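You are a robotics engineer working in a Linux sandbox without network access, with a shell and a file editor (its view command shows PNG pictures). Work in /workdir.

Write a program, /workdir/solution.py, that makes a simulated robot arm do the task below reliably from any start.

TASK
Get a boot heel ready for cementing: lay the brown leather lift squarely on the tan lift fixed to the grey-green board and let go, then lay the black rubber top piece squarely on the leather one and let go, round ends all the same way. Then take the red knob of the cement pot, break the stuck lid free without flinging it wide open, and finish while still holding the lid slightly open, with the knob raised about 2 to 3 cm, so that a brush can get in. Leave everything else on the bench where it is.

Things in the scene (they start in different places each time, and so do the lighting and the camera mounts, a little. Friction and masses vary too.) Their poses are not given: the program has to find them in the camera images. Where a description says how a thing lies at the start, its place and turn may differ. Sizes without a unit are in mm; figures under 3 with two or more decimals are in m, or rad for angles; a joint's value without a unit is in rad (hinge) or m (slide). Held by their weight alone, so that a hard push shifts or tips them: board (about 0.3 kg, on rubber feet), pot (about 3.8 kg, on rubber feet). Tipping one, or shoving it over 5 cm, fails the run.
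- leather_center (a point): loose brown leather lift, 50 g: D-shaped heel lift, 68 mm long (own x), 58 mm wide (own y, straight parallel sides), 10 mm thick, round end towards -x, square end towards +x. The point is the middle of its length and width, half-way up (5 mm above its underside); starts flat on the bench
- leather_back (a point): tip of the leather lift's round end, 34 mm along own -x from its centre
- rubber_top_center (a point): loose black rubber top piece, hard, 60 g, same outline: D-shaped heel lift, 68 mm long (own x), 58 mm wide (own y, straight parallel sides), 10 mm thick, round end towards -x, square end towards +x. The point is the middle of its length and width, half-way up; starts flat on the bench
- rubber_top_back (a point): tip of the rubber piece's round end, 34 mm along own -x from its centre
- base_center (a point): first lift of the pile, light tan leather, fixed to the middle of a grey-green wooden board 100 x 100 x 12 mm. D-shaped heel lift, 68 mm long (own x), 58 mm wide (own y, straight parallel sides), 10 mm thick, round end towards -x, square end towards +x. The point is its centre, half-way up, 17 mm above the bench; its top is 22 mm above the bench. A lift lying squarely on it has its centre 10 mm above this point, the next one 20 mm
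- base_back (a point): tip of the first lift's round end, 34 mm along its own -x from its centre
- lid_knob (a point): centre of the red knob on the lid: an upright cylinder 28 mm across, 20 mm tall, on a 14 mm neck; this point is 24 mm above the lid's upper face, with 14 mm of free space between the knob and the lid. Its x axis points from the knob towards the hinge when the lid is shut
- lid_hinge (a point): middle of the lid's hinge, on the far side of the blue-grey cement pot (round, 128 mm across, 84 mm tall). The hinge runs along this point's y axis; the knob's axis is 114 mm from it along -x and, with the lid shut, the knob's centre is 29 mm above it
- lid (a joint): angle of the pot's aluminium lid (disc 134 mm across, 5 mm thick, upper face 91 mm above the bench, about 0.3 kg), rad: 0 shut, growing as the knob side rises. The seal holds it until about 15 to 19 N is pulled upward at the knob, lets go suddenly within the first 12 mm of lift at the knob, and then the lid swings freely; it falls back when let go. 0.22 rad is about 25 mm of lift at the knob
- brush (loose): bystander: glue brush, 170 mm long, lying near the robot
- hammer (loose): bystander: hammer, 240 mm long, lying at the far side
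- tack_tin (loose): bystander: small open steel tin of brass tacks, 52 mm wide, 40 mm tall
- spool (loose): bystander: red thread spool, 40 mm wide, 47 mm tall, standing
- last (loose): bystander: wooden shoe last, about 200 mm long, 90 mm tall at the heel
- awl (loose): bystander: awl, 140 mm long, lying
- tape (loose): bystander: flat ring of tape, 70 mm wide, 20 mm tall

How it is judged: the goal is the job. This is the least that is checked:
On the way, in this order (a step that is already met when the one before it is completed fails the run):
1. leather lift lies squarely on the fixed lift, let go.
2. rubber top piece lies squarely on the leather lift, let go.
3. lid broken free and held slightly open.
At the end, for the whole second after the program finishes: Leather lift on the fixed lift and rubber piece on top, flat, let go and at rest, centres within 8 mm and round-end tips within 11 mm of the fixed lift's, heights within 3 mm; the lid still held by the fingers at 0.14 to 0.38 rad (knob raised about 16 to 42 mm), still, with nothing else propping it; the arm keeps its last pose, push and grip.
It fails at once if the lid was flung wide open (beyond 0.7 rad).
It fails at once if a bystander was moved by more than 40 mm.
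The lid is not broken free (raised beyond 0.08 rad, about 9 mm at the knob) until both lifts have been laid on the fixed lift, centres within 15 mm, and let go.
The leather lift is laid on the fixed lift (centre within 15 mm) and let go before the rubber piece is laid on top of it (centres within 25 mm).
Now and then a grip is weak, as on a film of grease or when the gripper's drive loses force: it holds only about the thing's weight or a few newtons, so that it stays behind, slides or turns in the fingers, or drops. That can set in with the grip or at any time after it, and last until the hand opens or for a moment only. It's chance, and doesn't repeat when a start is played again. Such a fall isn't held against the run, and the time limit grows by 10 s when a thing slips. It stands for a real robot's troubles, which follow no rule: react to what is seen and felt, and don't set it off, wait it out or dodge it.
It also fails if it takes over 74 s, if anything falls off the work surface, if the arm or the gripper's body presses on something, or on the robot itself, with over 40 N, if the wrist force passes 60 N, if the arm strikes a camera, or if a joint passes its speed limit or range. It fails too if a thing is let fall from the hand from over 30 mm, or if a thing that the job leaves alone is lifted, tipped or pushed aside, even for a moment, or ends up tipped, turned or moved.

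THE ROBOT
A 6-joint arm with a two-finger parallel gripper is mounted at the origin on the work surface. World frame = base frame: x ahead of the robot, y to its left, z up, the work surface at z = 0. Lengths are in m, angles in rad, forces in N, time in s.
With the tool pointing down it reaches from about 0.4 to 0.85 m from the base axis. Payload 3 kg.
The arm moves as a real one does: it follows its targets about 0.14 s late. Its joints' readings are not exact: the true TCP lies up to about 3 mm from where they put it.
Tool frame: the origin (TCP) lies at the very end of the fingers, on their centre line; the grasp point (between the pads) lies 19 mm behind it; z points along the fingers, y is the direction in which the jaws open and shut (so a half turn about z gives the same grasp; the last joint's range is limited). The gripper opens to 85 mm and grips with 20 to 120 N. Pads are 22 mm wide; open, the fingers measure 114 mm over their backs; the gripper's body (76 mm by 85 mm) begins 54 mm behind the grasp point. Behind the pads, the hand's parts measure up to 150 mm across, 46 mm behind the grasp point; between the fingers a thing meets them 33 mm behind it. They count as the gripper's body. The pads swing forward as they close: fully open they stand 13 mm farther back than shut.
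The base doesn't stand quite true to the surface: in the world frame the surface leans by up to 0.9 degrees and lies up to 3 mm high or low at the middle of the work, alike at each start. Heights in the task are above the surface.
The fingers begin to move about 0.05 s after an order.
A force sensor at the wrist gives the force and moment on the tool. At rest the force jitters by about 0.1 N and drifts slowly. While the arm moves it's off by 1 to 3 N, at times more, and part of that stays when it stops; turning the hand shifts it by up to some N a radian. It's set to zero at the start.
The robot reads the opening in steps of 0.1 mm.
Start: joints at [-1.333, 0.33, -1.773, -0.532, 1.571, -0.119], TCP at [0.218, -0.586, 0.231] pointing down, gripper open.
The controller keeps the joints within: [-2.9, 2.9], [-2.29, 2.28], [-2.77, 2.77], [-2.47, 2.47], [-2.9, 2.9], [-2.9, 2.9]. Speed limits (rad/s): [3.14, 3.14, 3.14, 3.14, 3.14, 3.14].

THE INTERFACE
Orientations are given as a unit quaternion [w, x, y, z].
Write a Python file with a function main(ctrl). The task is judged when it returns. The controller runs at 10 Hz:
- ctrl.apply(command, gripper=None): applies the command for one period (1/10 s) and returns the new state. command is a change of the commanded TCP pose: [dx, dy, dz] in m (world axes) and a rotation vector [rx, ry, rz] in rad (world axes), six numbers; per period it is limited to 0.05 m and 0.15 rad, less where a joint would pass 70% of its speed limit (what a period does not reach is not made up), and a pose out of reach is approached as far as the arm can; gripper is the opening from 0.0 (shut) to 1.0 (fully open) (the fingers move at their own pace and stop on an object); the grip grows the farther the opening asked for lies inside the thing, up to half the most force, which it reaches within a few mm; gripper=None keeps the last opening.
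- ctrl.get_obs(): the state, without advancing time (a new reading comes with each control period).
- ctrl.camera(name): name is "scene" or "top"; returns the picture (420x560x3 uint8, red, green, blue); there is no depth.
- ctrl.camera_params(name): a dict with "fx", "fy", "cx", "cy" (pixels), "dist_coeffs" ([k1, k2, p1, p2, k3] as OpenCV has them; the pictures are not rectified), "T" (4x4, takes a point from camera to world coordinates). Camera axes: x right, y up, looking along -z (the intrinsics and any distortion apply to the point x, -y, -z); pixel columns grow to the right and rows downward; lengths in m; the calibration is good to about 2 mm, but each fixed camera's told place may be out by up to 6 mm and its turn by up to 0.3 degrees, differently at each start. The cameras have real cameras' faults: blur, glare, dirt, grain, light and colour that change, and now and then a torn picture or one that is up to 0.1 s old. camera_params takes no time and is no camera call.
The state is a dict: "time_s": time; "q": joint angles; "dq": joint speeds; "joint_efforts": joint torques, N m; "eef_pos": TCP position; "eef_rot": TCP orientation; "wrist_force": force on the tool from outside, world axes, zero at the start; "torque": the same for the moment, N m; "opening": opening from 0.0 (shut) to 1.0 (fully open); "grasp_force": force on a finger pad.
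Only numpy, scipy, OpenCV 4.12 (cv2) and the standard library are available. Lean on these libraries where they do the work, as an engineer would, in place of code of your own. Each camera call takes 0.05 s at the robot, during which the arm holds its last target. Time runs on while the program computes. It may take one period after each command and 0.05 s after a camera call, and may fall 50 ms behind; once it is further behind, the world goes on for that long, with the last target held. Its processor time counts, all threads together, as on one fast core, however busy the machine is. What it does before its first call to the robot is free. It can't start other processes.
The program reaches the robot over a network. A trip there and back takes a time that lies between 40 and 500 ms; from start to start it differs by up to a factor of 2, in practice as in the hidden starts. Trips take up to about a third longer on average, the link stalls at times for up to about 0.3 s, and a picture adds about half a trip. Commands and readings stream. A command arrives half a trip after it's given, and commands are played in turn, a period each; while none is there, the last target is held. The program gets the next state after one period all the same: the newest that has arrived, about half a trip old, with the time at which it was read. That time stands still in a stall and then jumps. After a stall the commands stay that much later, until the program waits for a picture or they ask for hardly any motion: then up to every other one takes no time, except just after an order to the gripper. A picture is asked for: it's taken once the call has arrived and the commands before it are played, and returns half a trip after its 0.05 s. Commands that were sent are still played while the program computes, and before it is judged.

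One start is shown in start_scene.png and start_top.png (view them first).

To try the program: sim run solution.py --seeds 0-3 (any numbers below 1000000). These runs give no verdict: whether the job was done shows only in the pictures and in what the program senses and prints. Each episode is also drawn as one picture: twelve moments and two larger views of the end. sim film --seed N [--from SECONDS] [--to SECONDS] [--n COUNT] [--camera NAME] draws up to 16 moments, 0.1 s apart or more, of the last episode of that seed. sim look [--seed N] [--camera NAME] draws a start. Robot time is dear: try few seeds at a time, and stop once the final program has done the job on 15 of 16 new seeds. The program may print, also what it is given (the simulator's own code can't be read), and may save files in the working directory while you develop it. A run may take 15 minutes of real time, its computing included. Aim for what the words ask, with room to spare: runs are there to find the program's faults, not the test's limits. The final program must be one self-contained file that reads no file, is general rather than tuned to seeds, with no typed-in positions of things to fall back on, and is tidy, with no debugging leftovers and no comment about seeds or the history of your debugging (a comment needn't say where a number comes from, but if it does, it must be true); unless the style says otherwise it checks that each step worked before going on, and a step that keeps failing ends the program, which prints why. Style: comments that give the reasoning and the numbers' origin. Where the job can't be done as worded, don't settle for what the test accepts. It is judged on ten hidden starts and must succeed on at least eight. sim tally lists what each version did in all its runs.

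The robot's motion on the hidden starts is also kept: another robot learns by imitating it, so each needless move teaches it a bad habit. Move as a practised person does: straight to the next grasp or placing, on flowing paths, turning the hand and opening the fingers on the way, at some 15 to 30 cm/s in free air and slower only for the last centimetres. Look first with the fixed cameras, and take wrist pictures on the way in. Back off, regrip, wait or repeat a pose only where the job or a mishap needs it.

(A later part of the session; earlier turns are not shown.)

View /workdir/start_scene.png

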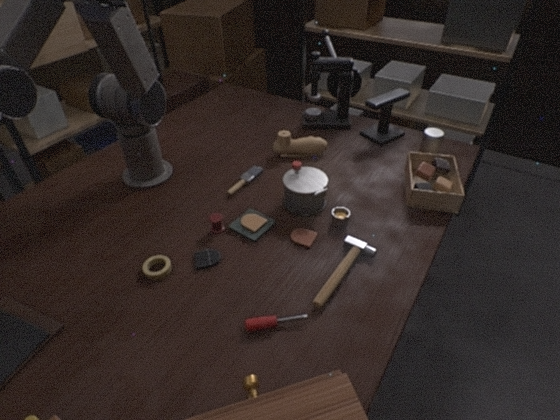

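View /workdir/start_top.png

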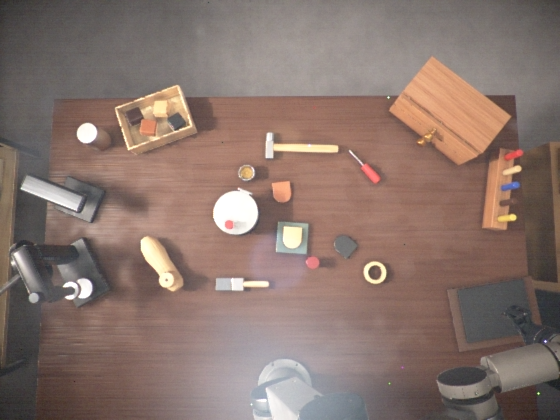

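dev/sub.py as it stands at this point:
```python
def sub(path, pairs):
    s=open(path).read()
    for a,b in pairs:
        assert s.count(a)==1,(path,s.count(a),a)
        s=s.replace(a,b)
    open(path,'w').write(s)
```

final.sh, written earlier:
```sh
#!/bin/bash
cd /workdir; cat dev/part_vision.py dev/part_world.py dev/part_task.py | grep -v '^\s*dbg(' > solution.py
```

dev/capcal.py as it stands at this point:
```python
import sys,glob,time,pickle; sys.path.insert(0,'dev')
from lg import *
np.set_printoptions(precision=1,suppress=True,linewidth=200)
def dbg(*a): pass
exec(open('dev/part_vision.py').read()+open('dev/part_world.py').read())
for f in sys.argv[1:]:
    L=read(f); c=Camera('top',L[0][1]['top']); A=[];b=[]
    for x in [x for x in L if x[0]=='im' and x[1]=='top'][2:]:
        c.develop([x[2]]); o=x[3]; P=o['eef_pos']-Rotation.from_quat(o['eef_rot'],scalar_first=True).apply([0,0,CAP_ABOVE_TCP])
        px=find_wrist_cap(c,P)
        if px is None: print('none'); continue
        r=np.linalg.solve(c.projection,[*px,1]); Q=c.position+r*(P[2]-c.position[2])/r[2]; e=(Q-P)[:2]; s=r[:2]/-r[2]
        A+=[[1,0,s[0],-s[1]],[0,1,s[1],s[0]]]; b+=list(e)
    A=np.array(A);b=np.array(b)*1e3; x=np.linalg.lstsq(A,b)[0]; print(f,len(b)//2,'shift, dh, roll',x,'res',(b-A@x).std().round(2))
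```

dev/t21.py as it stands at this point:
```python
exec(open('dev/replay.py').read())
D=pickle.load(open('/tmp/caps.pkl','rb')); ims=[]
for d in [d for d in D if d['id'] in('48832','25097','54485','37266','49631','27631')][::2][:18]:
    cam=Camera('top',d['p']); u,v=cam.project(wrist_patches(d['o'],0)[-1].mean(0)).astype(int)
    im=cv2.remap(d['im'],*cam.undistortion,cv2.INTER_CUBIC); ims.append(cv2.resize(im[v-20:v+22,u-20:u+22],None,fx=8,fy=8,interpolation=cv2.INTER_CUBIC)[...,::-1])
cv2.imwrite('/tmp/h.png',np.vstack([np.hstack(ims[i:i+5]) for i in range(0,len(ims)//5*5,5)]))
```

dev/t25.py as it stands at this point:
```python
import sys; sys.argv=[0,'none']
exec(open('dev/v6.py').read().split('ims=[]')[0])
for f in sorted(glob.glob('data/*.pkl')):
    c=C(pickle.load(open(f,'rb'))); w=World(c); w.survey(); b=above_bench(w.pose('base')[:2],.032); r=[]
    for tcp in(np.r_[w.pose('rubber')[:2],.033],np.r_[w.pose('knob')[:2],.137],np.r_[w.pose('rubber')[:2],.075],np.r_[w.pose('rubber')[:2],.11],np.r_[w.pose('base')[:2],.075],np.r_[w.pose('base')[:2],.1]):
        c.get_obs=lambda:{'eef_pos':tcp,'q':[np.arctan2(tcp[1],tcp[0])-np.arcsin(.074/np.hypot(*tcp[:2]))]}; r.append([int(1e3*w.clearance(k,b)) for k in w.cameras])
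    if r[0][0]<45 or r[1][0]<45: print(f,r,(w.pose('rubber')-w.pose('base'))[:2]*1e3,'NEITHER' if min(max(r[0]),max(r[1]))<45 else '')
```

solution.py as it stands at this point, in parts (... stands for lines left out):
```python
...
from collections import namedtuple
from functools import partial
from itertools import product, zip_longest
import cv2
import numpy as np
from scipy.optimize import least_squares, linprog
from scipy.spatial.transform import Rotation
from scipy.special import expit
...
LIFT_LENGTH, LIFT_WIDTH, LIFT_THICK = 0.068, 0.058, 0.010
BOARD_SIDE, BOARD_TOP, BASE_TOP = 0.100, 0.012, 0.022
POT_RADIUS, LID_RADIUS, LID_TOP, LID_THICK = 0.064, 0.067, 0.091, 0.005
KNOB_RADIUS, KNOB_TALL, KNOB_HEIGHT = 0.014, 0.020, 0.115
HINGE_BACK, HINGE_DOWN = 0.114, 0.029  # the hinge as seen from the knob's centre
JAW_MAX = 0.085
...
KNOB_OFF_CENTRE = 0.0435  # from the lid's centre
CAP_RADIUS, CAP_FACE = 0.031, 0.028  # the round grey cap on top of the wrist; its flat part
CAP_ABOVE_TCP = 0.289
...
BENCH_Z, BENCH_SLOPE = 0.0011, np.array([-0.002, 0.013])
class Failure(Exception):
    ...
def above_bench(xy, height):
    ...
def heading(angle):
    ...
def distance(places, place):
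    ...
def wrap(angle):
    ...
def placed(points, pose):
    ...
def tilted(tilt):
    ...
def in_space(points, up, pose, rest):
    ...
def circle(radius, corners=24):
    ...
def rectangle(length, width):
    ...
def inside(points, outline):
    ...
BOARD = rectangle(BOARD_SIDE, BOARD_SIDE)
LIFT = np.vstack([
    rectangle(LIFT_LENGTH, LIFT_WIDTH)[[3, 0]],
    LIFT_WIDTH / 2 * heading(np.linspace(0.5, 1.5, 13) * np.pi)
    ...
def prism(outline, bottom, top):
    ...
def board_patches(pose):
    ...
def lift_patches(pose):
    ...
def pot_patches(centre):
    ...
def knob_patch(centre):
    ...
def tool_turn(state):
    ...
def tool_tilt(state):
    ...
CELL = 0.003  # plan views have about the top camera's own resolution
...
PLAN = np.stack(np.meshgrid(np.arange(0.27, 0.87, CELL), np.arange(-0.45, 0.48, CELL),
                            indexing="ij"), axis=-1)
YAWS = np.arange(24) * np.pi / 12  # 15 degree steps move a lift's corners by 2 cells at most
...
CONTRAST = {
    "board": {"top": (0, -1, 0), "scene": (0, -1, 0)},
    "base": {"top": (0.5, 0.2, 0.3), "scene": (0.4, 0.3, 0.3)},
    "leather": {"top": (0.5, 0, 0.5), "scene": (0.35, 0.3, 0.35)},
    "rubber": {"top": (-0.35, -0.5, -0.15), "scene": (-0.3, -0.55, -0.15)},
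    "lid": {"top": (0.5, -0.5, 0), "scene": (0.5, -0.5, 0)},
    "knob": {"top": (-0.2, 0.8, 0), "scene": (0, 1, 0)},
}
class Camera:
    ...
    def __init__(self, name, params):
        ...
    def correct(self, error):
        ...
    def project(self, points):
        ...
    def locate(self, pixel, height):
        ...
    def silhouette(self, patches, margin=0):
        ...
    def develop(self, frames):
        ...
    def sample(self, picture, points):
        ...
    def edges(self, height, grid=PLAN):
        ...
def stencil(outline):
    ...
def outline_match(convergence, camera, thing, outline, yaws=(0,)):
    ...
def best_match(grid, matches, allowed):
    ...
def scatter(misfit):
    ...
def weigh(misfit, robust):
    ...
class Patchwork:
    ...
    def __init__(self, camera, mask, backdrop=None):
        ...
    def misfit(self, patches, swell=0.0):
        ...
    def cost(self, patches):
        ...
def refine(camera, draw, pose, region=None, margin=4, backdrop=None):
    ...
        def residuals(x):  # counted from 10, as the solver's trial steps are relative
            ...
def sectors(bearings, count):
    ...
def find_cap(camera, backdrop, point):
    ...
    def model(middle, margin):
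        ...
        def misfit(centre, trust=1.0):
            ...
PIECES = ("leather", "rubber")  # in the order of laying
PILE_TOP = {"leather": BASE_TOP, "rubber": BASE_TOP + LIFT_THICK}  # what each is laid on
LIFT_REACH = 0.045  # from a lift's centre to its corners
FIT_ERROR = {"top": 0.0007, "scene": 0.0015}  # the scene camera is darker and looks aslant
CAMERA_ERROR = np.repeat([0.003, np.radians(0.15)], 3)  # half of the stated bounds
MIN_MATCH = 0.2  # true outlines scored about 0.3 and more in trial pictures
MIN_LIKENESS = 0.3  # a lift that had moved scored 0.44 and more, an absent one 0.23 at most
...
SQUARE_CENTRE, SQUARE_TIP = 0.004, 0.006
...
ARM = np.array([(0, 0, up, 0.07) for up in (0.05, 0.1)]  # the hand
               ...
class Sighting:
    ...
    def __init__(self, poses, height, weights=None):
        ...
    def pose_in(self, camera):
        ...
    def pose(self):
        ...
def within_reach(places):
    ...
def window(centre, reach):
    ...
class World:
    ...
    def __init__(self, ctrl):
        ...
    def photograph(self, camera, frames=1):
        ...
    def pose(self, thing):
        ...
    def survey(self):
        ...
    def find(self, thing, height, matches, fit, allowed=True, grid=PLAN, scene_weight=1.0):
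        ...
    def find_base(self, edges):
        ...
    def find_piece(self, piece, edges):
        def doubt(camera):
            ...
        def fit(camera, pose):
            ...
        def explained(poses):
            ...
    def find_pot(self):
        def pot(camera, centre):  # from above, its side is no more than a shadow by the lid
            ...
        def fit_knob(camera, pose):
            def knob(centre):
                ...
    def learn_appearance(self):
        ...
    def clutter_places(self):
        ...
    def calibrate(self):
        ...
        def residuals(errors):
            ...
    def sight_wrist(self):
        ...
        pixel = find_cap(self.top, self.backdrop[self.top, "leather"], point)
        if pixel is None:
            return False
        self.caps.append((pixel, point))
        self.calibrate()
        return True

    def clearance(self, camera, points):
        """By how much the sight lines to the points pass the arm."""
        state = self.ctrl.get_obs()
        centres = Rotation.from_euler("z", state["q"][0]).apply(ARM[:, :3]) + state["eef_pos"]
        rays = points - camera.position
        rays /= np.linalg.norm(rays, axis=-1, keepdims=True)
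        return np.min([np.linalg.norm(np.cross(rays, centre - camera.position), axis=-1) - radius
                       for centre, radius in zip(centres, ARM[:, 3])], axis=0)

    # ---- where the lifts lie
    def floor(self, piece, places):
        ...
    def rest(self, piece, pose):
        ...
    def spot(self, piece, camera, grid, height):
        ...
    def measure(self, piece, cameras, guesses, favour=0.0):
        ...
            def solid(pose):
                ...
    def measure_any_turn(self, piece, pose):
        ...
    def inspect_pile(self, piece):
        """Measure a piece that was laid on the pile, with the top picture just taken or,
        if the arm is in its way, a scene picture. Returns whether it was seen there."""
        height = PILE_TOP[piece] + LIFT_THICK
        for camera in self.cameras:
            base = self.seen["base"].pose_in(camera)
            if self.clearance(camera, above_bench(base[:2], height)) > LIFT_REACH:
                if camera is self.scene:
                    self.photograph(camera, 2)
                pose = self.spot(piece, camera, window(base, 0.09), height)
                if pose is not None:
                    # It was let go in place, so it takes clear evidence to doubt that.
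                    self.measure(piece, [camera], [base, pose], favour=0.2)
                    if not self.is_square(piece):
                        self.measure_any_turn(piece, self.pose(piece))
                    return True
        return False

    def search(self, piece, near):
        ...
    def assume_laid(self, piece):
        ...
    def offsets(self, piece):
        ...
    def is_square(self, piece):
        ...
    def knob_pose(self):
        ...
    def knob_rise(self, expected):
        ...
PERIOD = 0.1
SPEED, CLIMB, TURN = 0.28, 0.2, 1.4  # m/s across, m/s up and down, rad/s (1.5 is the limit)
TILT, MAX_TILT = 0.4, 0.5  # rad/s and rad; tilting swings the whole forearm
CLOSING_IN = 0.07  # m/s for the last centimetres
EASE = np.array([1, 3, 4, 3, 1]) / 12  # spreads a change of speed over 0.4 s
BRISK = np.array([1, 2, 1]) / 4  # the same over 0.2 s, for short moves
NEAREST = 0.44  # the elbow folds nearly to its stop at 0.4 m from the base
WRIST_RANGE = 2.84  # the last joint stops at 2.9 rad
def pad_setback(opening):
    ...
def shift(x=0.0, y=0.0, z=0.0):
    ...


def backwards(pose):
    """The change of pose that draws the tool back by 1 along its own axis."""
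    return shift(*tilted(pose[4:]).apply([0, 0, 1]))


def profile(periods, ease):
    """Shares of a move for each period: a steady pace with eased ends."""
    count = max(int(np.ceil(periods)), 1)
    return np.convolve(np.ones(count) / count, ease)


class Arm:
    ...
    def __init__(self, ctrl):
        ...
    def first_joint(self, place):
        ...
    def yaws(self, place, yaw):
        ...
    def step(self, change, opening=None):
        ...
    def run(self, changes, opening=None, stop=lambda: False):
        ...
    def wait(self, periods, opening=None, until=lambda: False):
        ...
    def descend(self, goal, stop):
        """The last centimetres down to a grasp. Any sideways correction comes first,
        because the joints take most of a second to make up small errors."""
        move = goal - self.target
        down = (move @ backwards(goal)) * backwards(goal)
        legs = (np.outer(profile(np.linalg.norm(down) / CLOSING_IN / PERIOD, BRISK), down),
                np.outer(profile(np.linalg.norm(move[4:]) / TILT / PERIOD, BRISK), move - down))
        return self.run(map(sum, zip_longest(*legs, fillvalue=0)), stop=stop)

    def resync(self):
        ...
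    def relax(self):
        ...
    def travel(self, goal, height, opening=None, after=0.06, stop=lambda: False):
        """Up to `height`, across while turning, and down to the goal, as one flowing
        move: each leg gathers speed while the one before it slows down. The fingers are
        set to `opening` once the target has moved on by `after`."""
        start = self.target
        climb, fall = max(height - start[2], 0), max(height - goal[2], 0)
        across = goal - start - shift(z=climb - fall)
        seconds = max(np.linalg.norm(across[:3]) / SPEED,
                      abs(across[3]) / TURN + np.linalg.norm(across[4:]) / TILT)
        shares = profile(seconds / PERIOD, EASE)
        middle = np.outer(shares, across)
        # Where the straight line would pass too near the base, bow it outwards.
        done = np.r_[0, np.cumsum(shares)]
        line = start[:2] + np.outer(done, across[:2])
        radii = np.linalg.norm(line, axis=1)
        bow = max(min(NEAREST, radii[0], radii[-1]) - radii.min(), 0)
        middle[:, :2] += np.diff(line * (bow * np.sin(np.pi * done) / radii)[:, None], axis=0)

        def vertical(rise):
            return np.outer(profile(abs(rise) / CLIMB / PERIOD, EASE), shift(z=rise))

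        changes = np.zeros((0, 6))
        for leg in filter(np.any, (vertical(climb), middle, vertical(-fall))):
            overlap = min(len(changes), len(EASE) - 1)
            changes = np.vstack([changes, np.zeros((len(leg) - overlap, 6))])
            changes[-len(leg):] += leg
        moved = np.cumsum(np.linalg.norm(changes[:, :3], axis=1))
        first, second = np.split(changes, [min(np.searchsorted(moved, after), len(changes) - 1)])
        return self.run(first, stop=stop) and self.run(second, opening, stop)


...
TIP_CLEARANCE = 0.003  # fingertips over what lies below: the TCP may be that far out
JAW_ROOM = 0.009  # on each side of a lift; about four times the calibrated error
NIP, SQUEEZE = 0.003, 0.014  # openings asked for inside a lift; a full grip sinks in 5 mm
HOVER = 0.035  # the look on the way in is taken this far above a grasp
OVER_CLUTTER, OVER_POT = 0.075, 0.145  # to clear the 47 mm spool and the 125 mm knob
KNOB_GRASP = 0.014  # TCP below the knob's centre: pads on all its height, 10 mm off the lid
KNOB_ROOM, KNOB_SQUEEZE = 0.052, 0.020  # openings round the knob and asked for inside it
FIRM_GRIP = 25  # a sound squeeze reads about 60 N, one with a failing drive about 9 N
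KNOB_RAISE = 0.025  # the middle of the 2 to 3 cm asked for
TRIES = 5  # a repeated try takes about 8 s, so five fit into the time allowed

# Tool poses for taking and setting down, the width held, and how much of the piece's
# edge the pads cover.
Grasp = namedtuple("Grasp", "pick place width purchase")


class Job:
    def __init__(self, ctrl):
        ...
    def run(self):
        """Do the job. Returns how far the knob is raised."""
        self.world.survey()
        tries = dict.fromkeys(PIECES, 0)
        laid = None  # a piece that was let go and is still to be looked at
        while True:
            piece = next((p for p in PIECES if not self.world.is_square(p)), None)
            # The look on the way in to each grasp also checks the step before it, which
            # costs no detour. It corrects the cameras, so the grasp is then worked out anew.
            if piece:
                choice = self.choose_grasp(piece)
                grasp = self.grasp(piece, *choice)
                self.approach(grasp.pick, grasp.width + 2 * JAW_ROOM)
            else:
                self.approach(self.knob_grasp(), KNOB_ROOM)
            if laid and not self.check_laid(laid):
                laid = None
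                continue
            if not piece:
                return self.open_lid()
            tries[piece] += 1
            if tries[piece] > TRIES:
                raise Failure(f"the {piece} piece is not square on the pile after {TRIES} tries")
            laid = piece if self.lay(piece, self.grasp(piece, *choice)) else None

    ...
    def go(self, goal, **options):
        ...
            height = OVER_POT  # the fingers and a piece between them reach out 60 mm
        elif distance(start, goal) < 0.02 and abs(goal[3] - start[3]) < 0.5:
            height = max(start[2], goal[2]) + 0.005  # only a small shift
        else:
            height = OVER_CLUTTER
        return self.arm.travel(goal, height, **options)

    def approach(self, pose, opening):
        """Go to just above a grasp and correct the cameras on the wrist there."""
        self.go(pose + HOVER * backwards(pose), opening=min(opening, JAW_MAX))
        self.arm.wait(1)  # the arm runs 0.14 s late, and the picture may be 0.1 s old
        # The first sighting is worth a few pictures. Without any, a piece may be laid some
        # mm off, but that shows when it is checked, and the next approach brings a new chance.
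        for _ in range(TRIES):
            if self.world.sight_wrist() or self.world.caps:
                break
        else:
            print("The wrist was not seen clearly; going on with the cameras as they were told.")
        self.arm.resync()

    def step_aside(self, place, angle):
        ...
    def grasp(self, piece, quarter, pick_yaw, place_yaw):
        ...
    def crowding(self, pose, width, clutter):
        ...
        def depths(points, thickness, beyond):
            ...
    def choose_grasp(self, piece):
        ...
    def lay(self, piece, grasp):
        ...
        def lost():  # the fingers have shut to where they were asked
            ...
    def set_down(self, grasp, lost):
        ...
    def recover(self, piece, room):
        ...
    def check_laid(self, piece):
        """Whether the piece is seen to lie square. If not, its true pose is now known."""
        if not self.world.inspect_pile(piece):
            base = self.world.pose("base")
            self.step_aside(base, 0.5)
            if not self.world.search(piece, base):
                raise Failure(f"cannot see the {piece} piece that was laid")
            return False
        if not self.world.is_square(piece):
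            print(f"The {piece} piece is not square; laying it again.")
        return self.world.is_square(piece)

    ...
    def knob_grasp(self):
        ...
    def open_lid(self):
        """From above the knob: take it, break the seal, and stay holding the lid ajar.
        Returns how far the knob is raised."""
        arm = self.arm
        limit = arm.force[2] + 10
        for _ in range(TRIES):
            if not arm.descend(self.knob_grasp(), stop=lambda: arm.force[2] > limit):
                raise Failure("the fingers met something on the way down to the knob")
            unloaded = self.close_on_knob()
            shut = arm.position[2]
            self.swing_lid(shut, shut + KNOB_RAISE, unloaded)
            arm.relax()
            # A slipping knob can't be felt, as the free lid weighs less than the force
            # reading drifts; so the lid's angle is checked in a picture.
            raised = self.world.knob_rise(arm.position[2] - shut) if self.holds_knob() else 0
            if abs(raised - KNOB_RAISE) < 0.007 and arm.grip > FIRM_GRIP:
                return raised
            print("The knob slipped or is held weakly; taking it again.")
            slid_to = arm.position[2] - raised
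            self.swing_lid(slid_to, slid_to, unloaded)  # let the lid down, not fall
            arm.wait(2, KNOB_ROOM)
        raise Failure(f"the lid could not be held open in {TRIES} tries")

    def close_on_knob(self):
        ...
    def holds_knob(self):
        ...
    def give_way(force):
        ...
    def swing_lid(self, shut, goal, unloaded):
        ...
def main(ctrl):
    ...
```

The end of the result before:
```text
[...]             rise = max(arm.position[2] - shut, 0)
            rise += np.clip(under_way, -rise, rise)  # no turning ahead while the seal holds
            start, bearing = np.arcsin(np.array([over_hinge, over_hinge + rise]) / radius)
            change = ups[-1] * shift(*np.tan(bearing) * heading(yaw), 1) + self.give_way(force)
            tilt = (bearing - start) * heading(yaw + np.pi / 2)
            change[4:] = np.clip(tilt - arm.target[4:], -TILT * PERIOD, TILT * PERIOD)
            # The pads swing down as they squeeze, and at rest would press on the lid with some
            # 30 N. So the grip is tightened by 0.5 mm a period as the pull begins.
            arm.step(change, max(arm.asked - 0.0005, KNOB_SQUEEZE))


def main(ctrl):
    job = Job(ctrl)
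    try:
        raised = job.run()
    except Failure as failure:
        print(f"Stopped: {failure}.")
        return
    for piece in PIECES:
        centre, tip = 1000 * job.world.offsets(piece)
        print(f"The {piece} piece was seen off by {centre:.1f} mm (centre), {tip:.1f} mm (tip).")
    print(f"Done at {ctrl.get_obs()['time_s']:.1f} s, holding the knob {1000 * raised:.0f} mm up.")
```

```bash
cd /workdir && python3 - <<'EOF'
import sys; sys.path.insert(0,'dev')
from sub import sub
sub('dev/part_world.py',[
('''        if the arm is in its way, a scene picture. Returns whether it was seen there."""''',
 '''        if the arm is in its way, a scene picture. Returns whether that settles the matter.
        The scene camera's dark pictures are not enough to lay a piece again by."""'''),
('''                    if not self.is_square(piece):
                        self.measure_any_turn(piece, self.pose(piece))
                    return True
''','''                    if self.is_square(piece):
                        return True
                    if camera is self.top:
                        self.measure_any_turn(piece, self.pose(piece))
                        return True
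''')])
sub('dev/part_task.py',[
('''            if abs(raised - KNOB_RAISE) < 0.007 and arm.grip > FIRM_GRIP:''','''            if AJAR[0] < raised < AJAR[1] and arm.grip > FIRM_GRIP:'''),
('''KNOB_RAISE = 0.025  # the middle of the 2 to 3 cm asked for
''','''KNOB_RAISE, AJAR = 0.025, (0.020, 0.032)  # aimed at and accepted for "about 2 to 3 cm"
'''),
('''        if not self.world.inspect_pile(piece):
            base''','''        if not self.world.inspect_pile(piece):  # the arm is in the way, or the piece is gone
            base'''),
])
EOF
dev/final.sh; awk 'length>100{print FNR": "length}' solution.py; grep -n "dbg\|seed\|open(" solution.py; sim run solution.py --seeds 200-203
```

```text
seed 200: ran (30.57 s, 1.7 s of it while the program computed)
  peaks (forces smoothed over 0.04 s; joint_speed as a share of its limit): {'wrist_N': 33.91, 'joint_speed': 0.43}
  printed:
    The leather piece was seen off by 0.5 mm (centre), 1.0 mm (tip).
    The rubber piece was seen off by 0.7 mm (centre), 1.0 mm (tip).
    Done at 29.2 s, holding the knob 26 mm up.
seed 201: ran (24.47 s, 1.19 s of it while the program computed)
  peaks (forces smoothed over 0.04 s; joint_speed as a share of its limit): {'wrist_N': 19.88, 'joint_speed': 0.42}
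  printed:
    The leather piece was seen off by 0.5 mm (centre), 0.8 mm (tip).
    The rubber piece was seen off by 1.1 mm (centre), 1.7 mm (tip).
    Done at 23.1 s, holding the knob 28 mm up.
seed 202: ran (32.17 s, 1.97 s of it while the program computed)
  peaks (forces smoothed over 0.04 s; joint_speed as a share of its limit): {'wrist_N': 34.95, 'joint_speed': 0.49}
  printed:
    The leather piece slipped from the fingers.
    The leather piece was seen off by 1.1 mm (centre), 2.8 mm (tip).
    The rubber piece was seen off by 2.7 mm (centre), 4.0 mm (tip).
    Done at 30.8 s, holding the knob 26 mm up.
seed 203: ran (25.08 s, 1.25 s of it while the program computed)
  peaks (forces smoothed over 0.04 s; joint_speed as a share of its limit): {'wrist_N': 26.88, 'joint_speed': 0.4}
  printed:
    The leather piece was seen off by 2.8 mm (centre), 2.6 mm (tip).
    The rubber piece was seen off by 0.8 mm (centre), 0.9 mm (tip).
    Done at 23.8 s, holding the knob 26 mm up.
seed 200 drawn, picture: /workdir/pics/film_98_200.png
seed 201 drawn, picture: /workdir/pics/film_98_201.png
seed 202 drawn, picture: /workdir/pics/film_98_202.png
seed 203 drawn, picture: /workdir/pics/film_98_203.png
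4 run
```

```bash
cd /workdir && cat > dev/ends.py <<'EOF'
# enlarged crops of the pile and pot from the films' two large end views
import sys,glob,os,cv2,numpy as np
rows=[]
for s in sys.argv[1:]:
    f=max(glob.glob('pics/film_*_%s.png'%s),key=os.path.getmtime); im=cv2.imread(f)[675:]; r=[]
    for v in(im[:,:600],im[:,600:]):
        b,g,R=cv2.split(v.astype('f4')); m=cv2.GaussianBlur(np.float32((g>R+3)&(g>b-2)&(g>70)),(0,0),9); m[:130]=0; m[:,:200]=0; m[:,480:]=0; m[370:]=0
        y,x=np.unravel_index(m.argmax(),m.shape); c=cv2.resize(v[y-40:y+35,x-38:x+37],None,fx=5,fy=5,interpolation=cv2.INTER_CUBIC); cv2.putText(c,s,(4,20),0,.7,(255,255,255),2); r.append(c)
    r.append(cv2.resize(im[60:310,800:1050],(375,375),interpolation=cv2.INTER_CUBIC)); rows.append(np.hstack(r))
cv2.imwrite('/tmp/h.png',np.vstack(rows))
EOF
python3 dev/ends.py 200 201 202 203
```

View /tmp/h.png

View /workdir/pics/film_98_200.png

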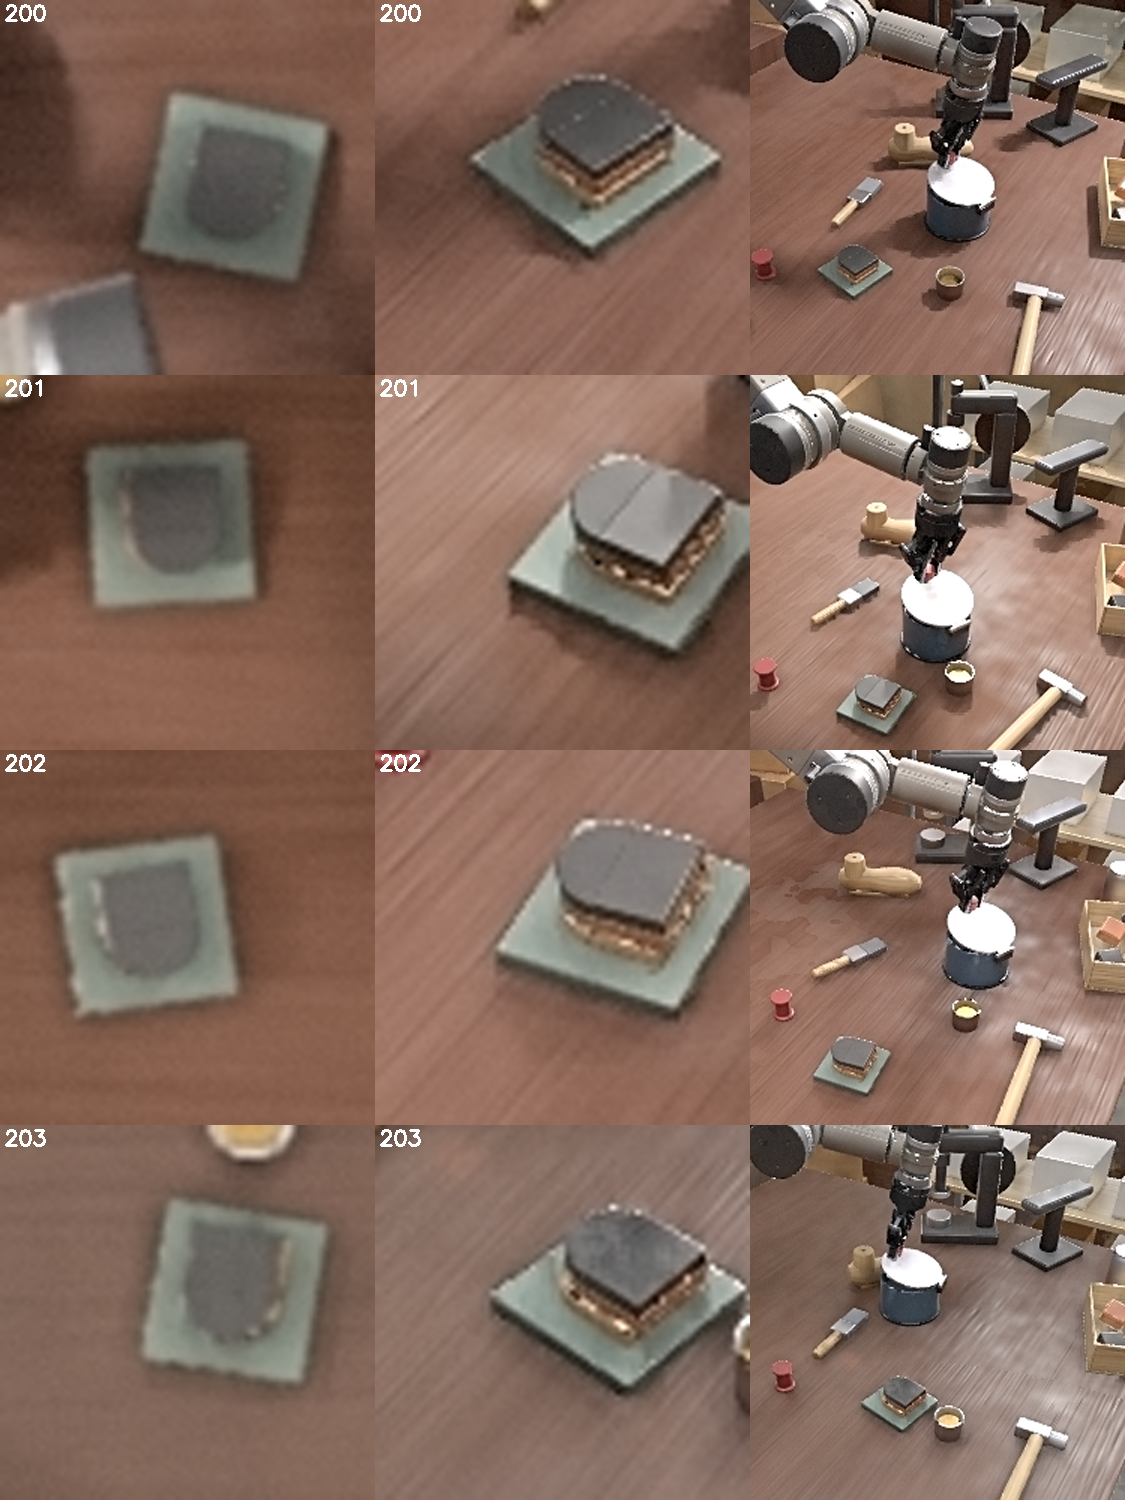

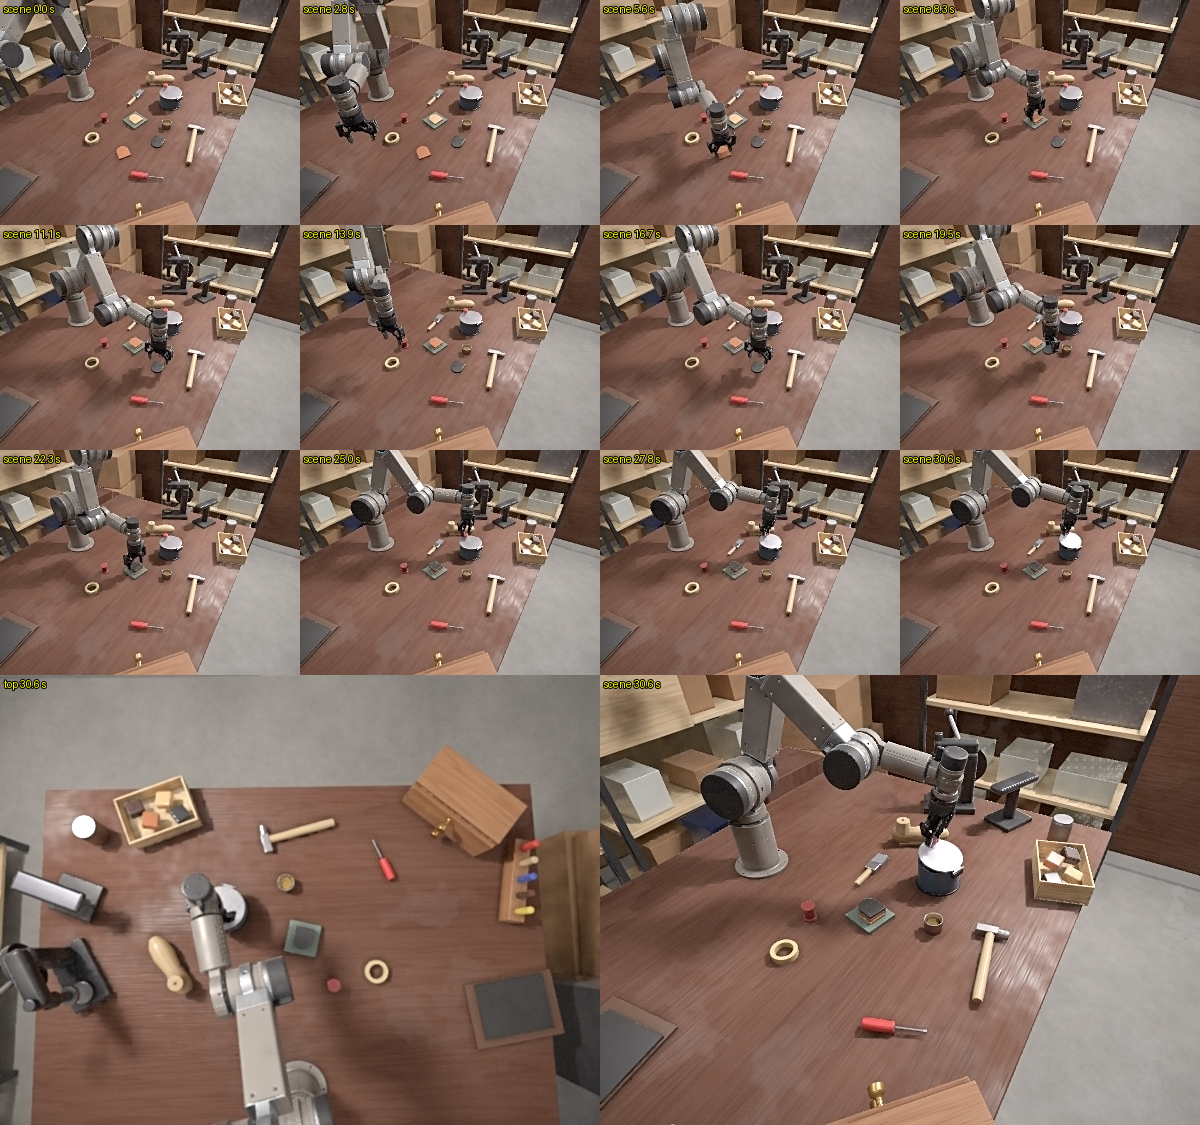

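```bash
cd /workdir && python3 - <<'EOF'
import sys; sys.path.insert(0,'dev')
from sub import sub
sub('dev/part_world.py',[
('''    def clearance(self, camera, points):
        """By how much the sight lines to the points pass the arm."""
        state = self.ctrl.get_obs()
        centres = Rotation.from_euler("z", state["q"][0]).apply(ARM[:, :3]) + state["eef_pos"]
''','''    def clearance(self, camera, points, posture=None):
        """By how much the sight lines to the points pass the arm, as it stands now or as
        it would in a posture = (TCP position, first joint)."""
        state = self.ctrl.get_obs()
        tcp, joint = posture or (state["eef_pos"], state["q"][0])
        centres = Rotation.from_euler("z", joint).apply(ARM[:, :3]) + tcp
''')])
sub('dev/part_task.py',[
('''        legs = (np.outer(profile(np.linalg.norm(down) / CLOSING_IN / PERIOD, BRISK), down),
                np.outer(profile(np.linalg.norm(move[4:]) / TILT / PERIOD, BRISK), move - down))
''','''        across = move - down
        legs = (np.outer(profile(np.linalg.norm(down) / CLOSING_IN / PERIOD, BRISK), down),
                np.outer(profile(duration(across, CLIMB) / PERIOD, BRISK), across))
'''),
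('''        seconds = max(np.linalg.norm(across[:3]) / SPEED,
                      abs(across[3]) / TURN + np.linalg.norm(across[4:]) / TILT)
        shares = profile(seconds / PERIOD, EASE)
''','''        shares = profile(duration(across, SPEED) / PERIOD, EASE)
'''),
('''def profile(''','''def duration(move, speed):
    """The time that a change of pose takes at a speed, or that its turn takes if longer."""
    return max(np.linalg.norm(move[:3]) / speed,
               abs(move[3]) / TURN + np.linalg.norm(move[4:]) / TILT)


def profile('''),
('''                self.approach(grasp.pick, grasp.width + 2 * JAW_ROOM)
            else:
                self.approach(self.knob_grasp(), KNOB_ROOM)
''','''                hover = grasp.pick + HOVER * backwards(grasp.pick)
                self.approach(self.viewpoint(hover) if laid else hover, grasp.width + 2 * JAW_ROOM)
            else:
                self.approach(self.knob_grasp() + shift(z=HOVER), KNOB_ROOM)
'''),
('''    def approach(self, pose, opening):
        """Go to just above a grasp and correct the cameras on the wrist there."""
        self.go(pose + HOVER * backwards(pose), opening=min(opening, JAW_MAX))
''','''    def viewpoint(self, hover):
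        """Where to look from on the way in: the hover, unless the arm would hide the pile
        from both cameras there. That happens with the pile just to the left of the arm, so
        the hand then comes in from a few cm to the right, above the clutter."""
        pile = above_bench(self.world.pose("base")[:2], PILE_TOP["rubber"])
        swung = [np.r_[placed(hover[:2], [0, 0, -angle]), OVER_CLUTTER, hover[3] - angle, hover[4:]]
                 for angle in np.arange(1, 6) * 0.03]
        for pose in [hover] + swung:
            posture = pose[:3], self.arm.first_joint(pose)
            if any(self.world.clearance(camera, pile, posture) > LIFT_REACH + 0.003
                   for camera in self.world.cameras):
                return pose
        return hover

    def approach(self, pose, opening):
        """Go to a pose just above a grasp and correct the cameras on the wrist there."""
        self.go(pose, opening=min(opening, JAW_MAX))
''')])
EOF
dev/final.sh; awk 'length>100{print FNR": "length}' solution.py
cat > dev/t27.py <<'EOF'
import glob,pickle,sys,numpy as np
sys.path.insert(0,'.'); from solution import *
class C:
    def __init__(s,d): s.d=d; s.k=0
    def camera_params(s,n): return s.d['p'][n]
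    def get_obs(s): return dict(eef_pos=np.array([.218,-.586,.231]),q=np.array([-1.333,.33,-1.773,-.532,1.571,-.119]))
    def camera(s,n): s.k+=1; l=[im for m,im in s.d['im'] if m==n]; return l[s.k%len(l)]
for f in sorted(glob.glob('data/*.pkl')):
    j=Job(C(pickle.load(open(f,'rb')))); j.world.survey(); q=j.choose_grasp('leather')[0]; j.world.assume_laid('leather'); ch=j.choose_grasp('rubber'); g=j.grasp('rubber',*ch); h=g.pick+shift(z=HOVER); v=j.viewpoint(h)
    cl=[int(1e3*j.world.clearance(c,above_bench(j.world.pose('base')[:2],.032),(v[:3],j.arm.first_joint(v)))) for c in j.world.cameras]
    if v is not h or max(cl)<48: print(f,((v-h)*1e3).round(),cl)
EOF
OMP_NUM_THREADS=1 python3 dev/t27.py; sim run solution.py --seeds 200; sim film --seed 200 --from 9 --to 14 --n 12
```

```text
data/p011.pkl [-13. -53.  44. -90.   0.   0.] [59, -42]
data/p018.pkl [ -1. -55.  42. -90.   0.   0.] [49, -36]
data/p020.pkl [-14. -37.  45. -60.   0.   0.] [58, -31]
data/p023.pkl [ -8. -17.  45. -30.   0.   0.] [56, -28]
data/q21981.pkl [ -7. -38.  43. -60.   0.   0.] [53, -51]
data/q29634.pkl [ -12.  -73.   43. -120.    0.    0.] [56, -32]
seed 200: ran (25.09 s, 1.14 s of it while the program computed)
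  peaks (forces smoothed over 0.04 s; joint_speed as a share of its limit): {'wrist_N': 22.88, 'joint_speed': 0.47}
  printed:
    The leather piece was seen off by 0.2 mm (centre), 0.4 mm (tip).
    The rubber piece was seen off by 0.6 mm (centre), 0.9 mm (tip).
    Done at 23.8 s, holding the knob 25 mm up.
seed 200 drawn, picture: /workdir/pics/film_99_200.png
1 run
picture: /workdir/pics/part_3_200.png
```

View /workdir/pics/part_3_200.png

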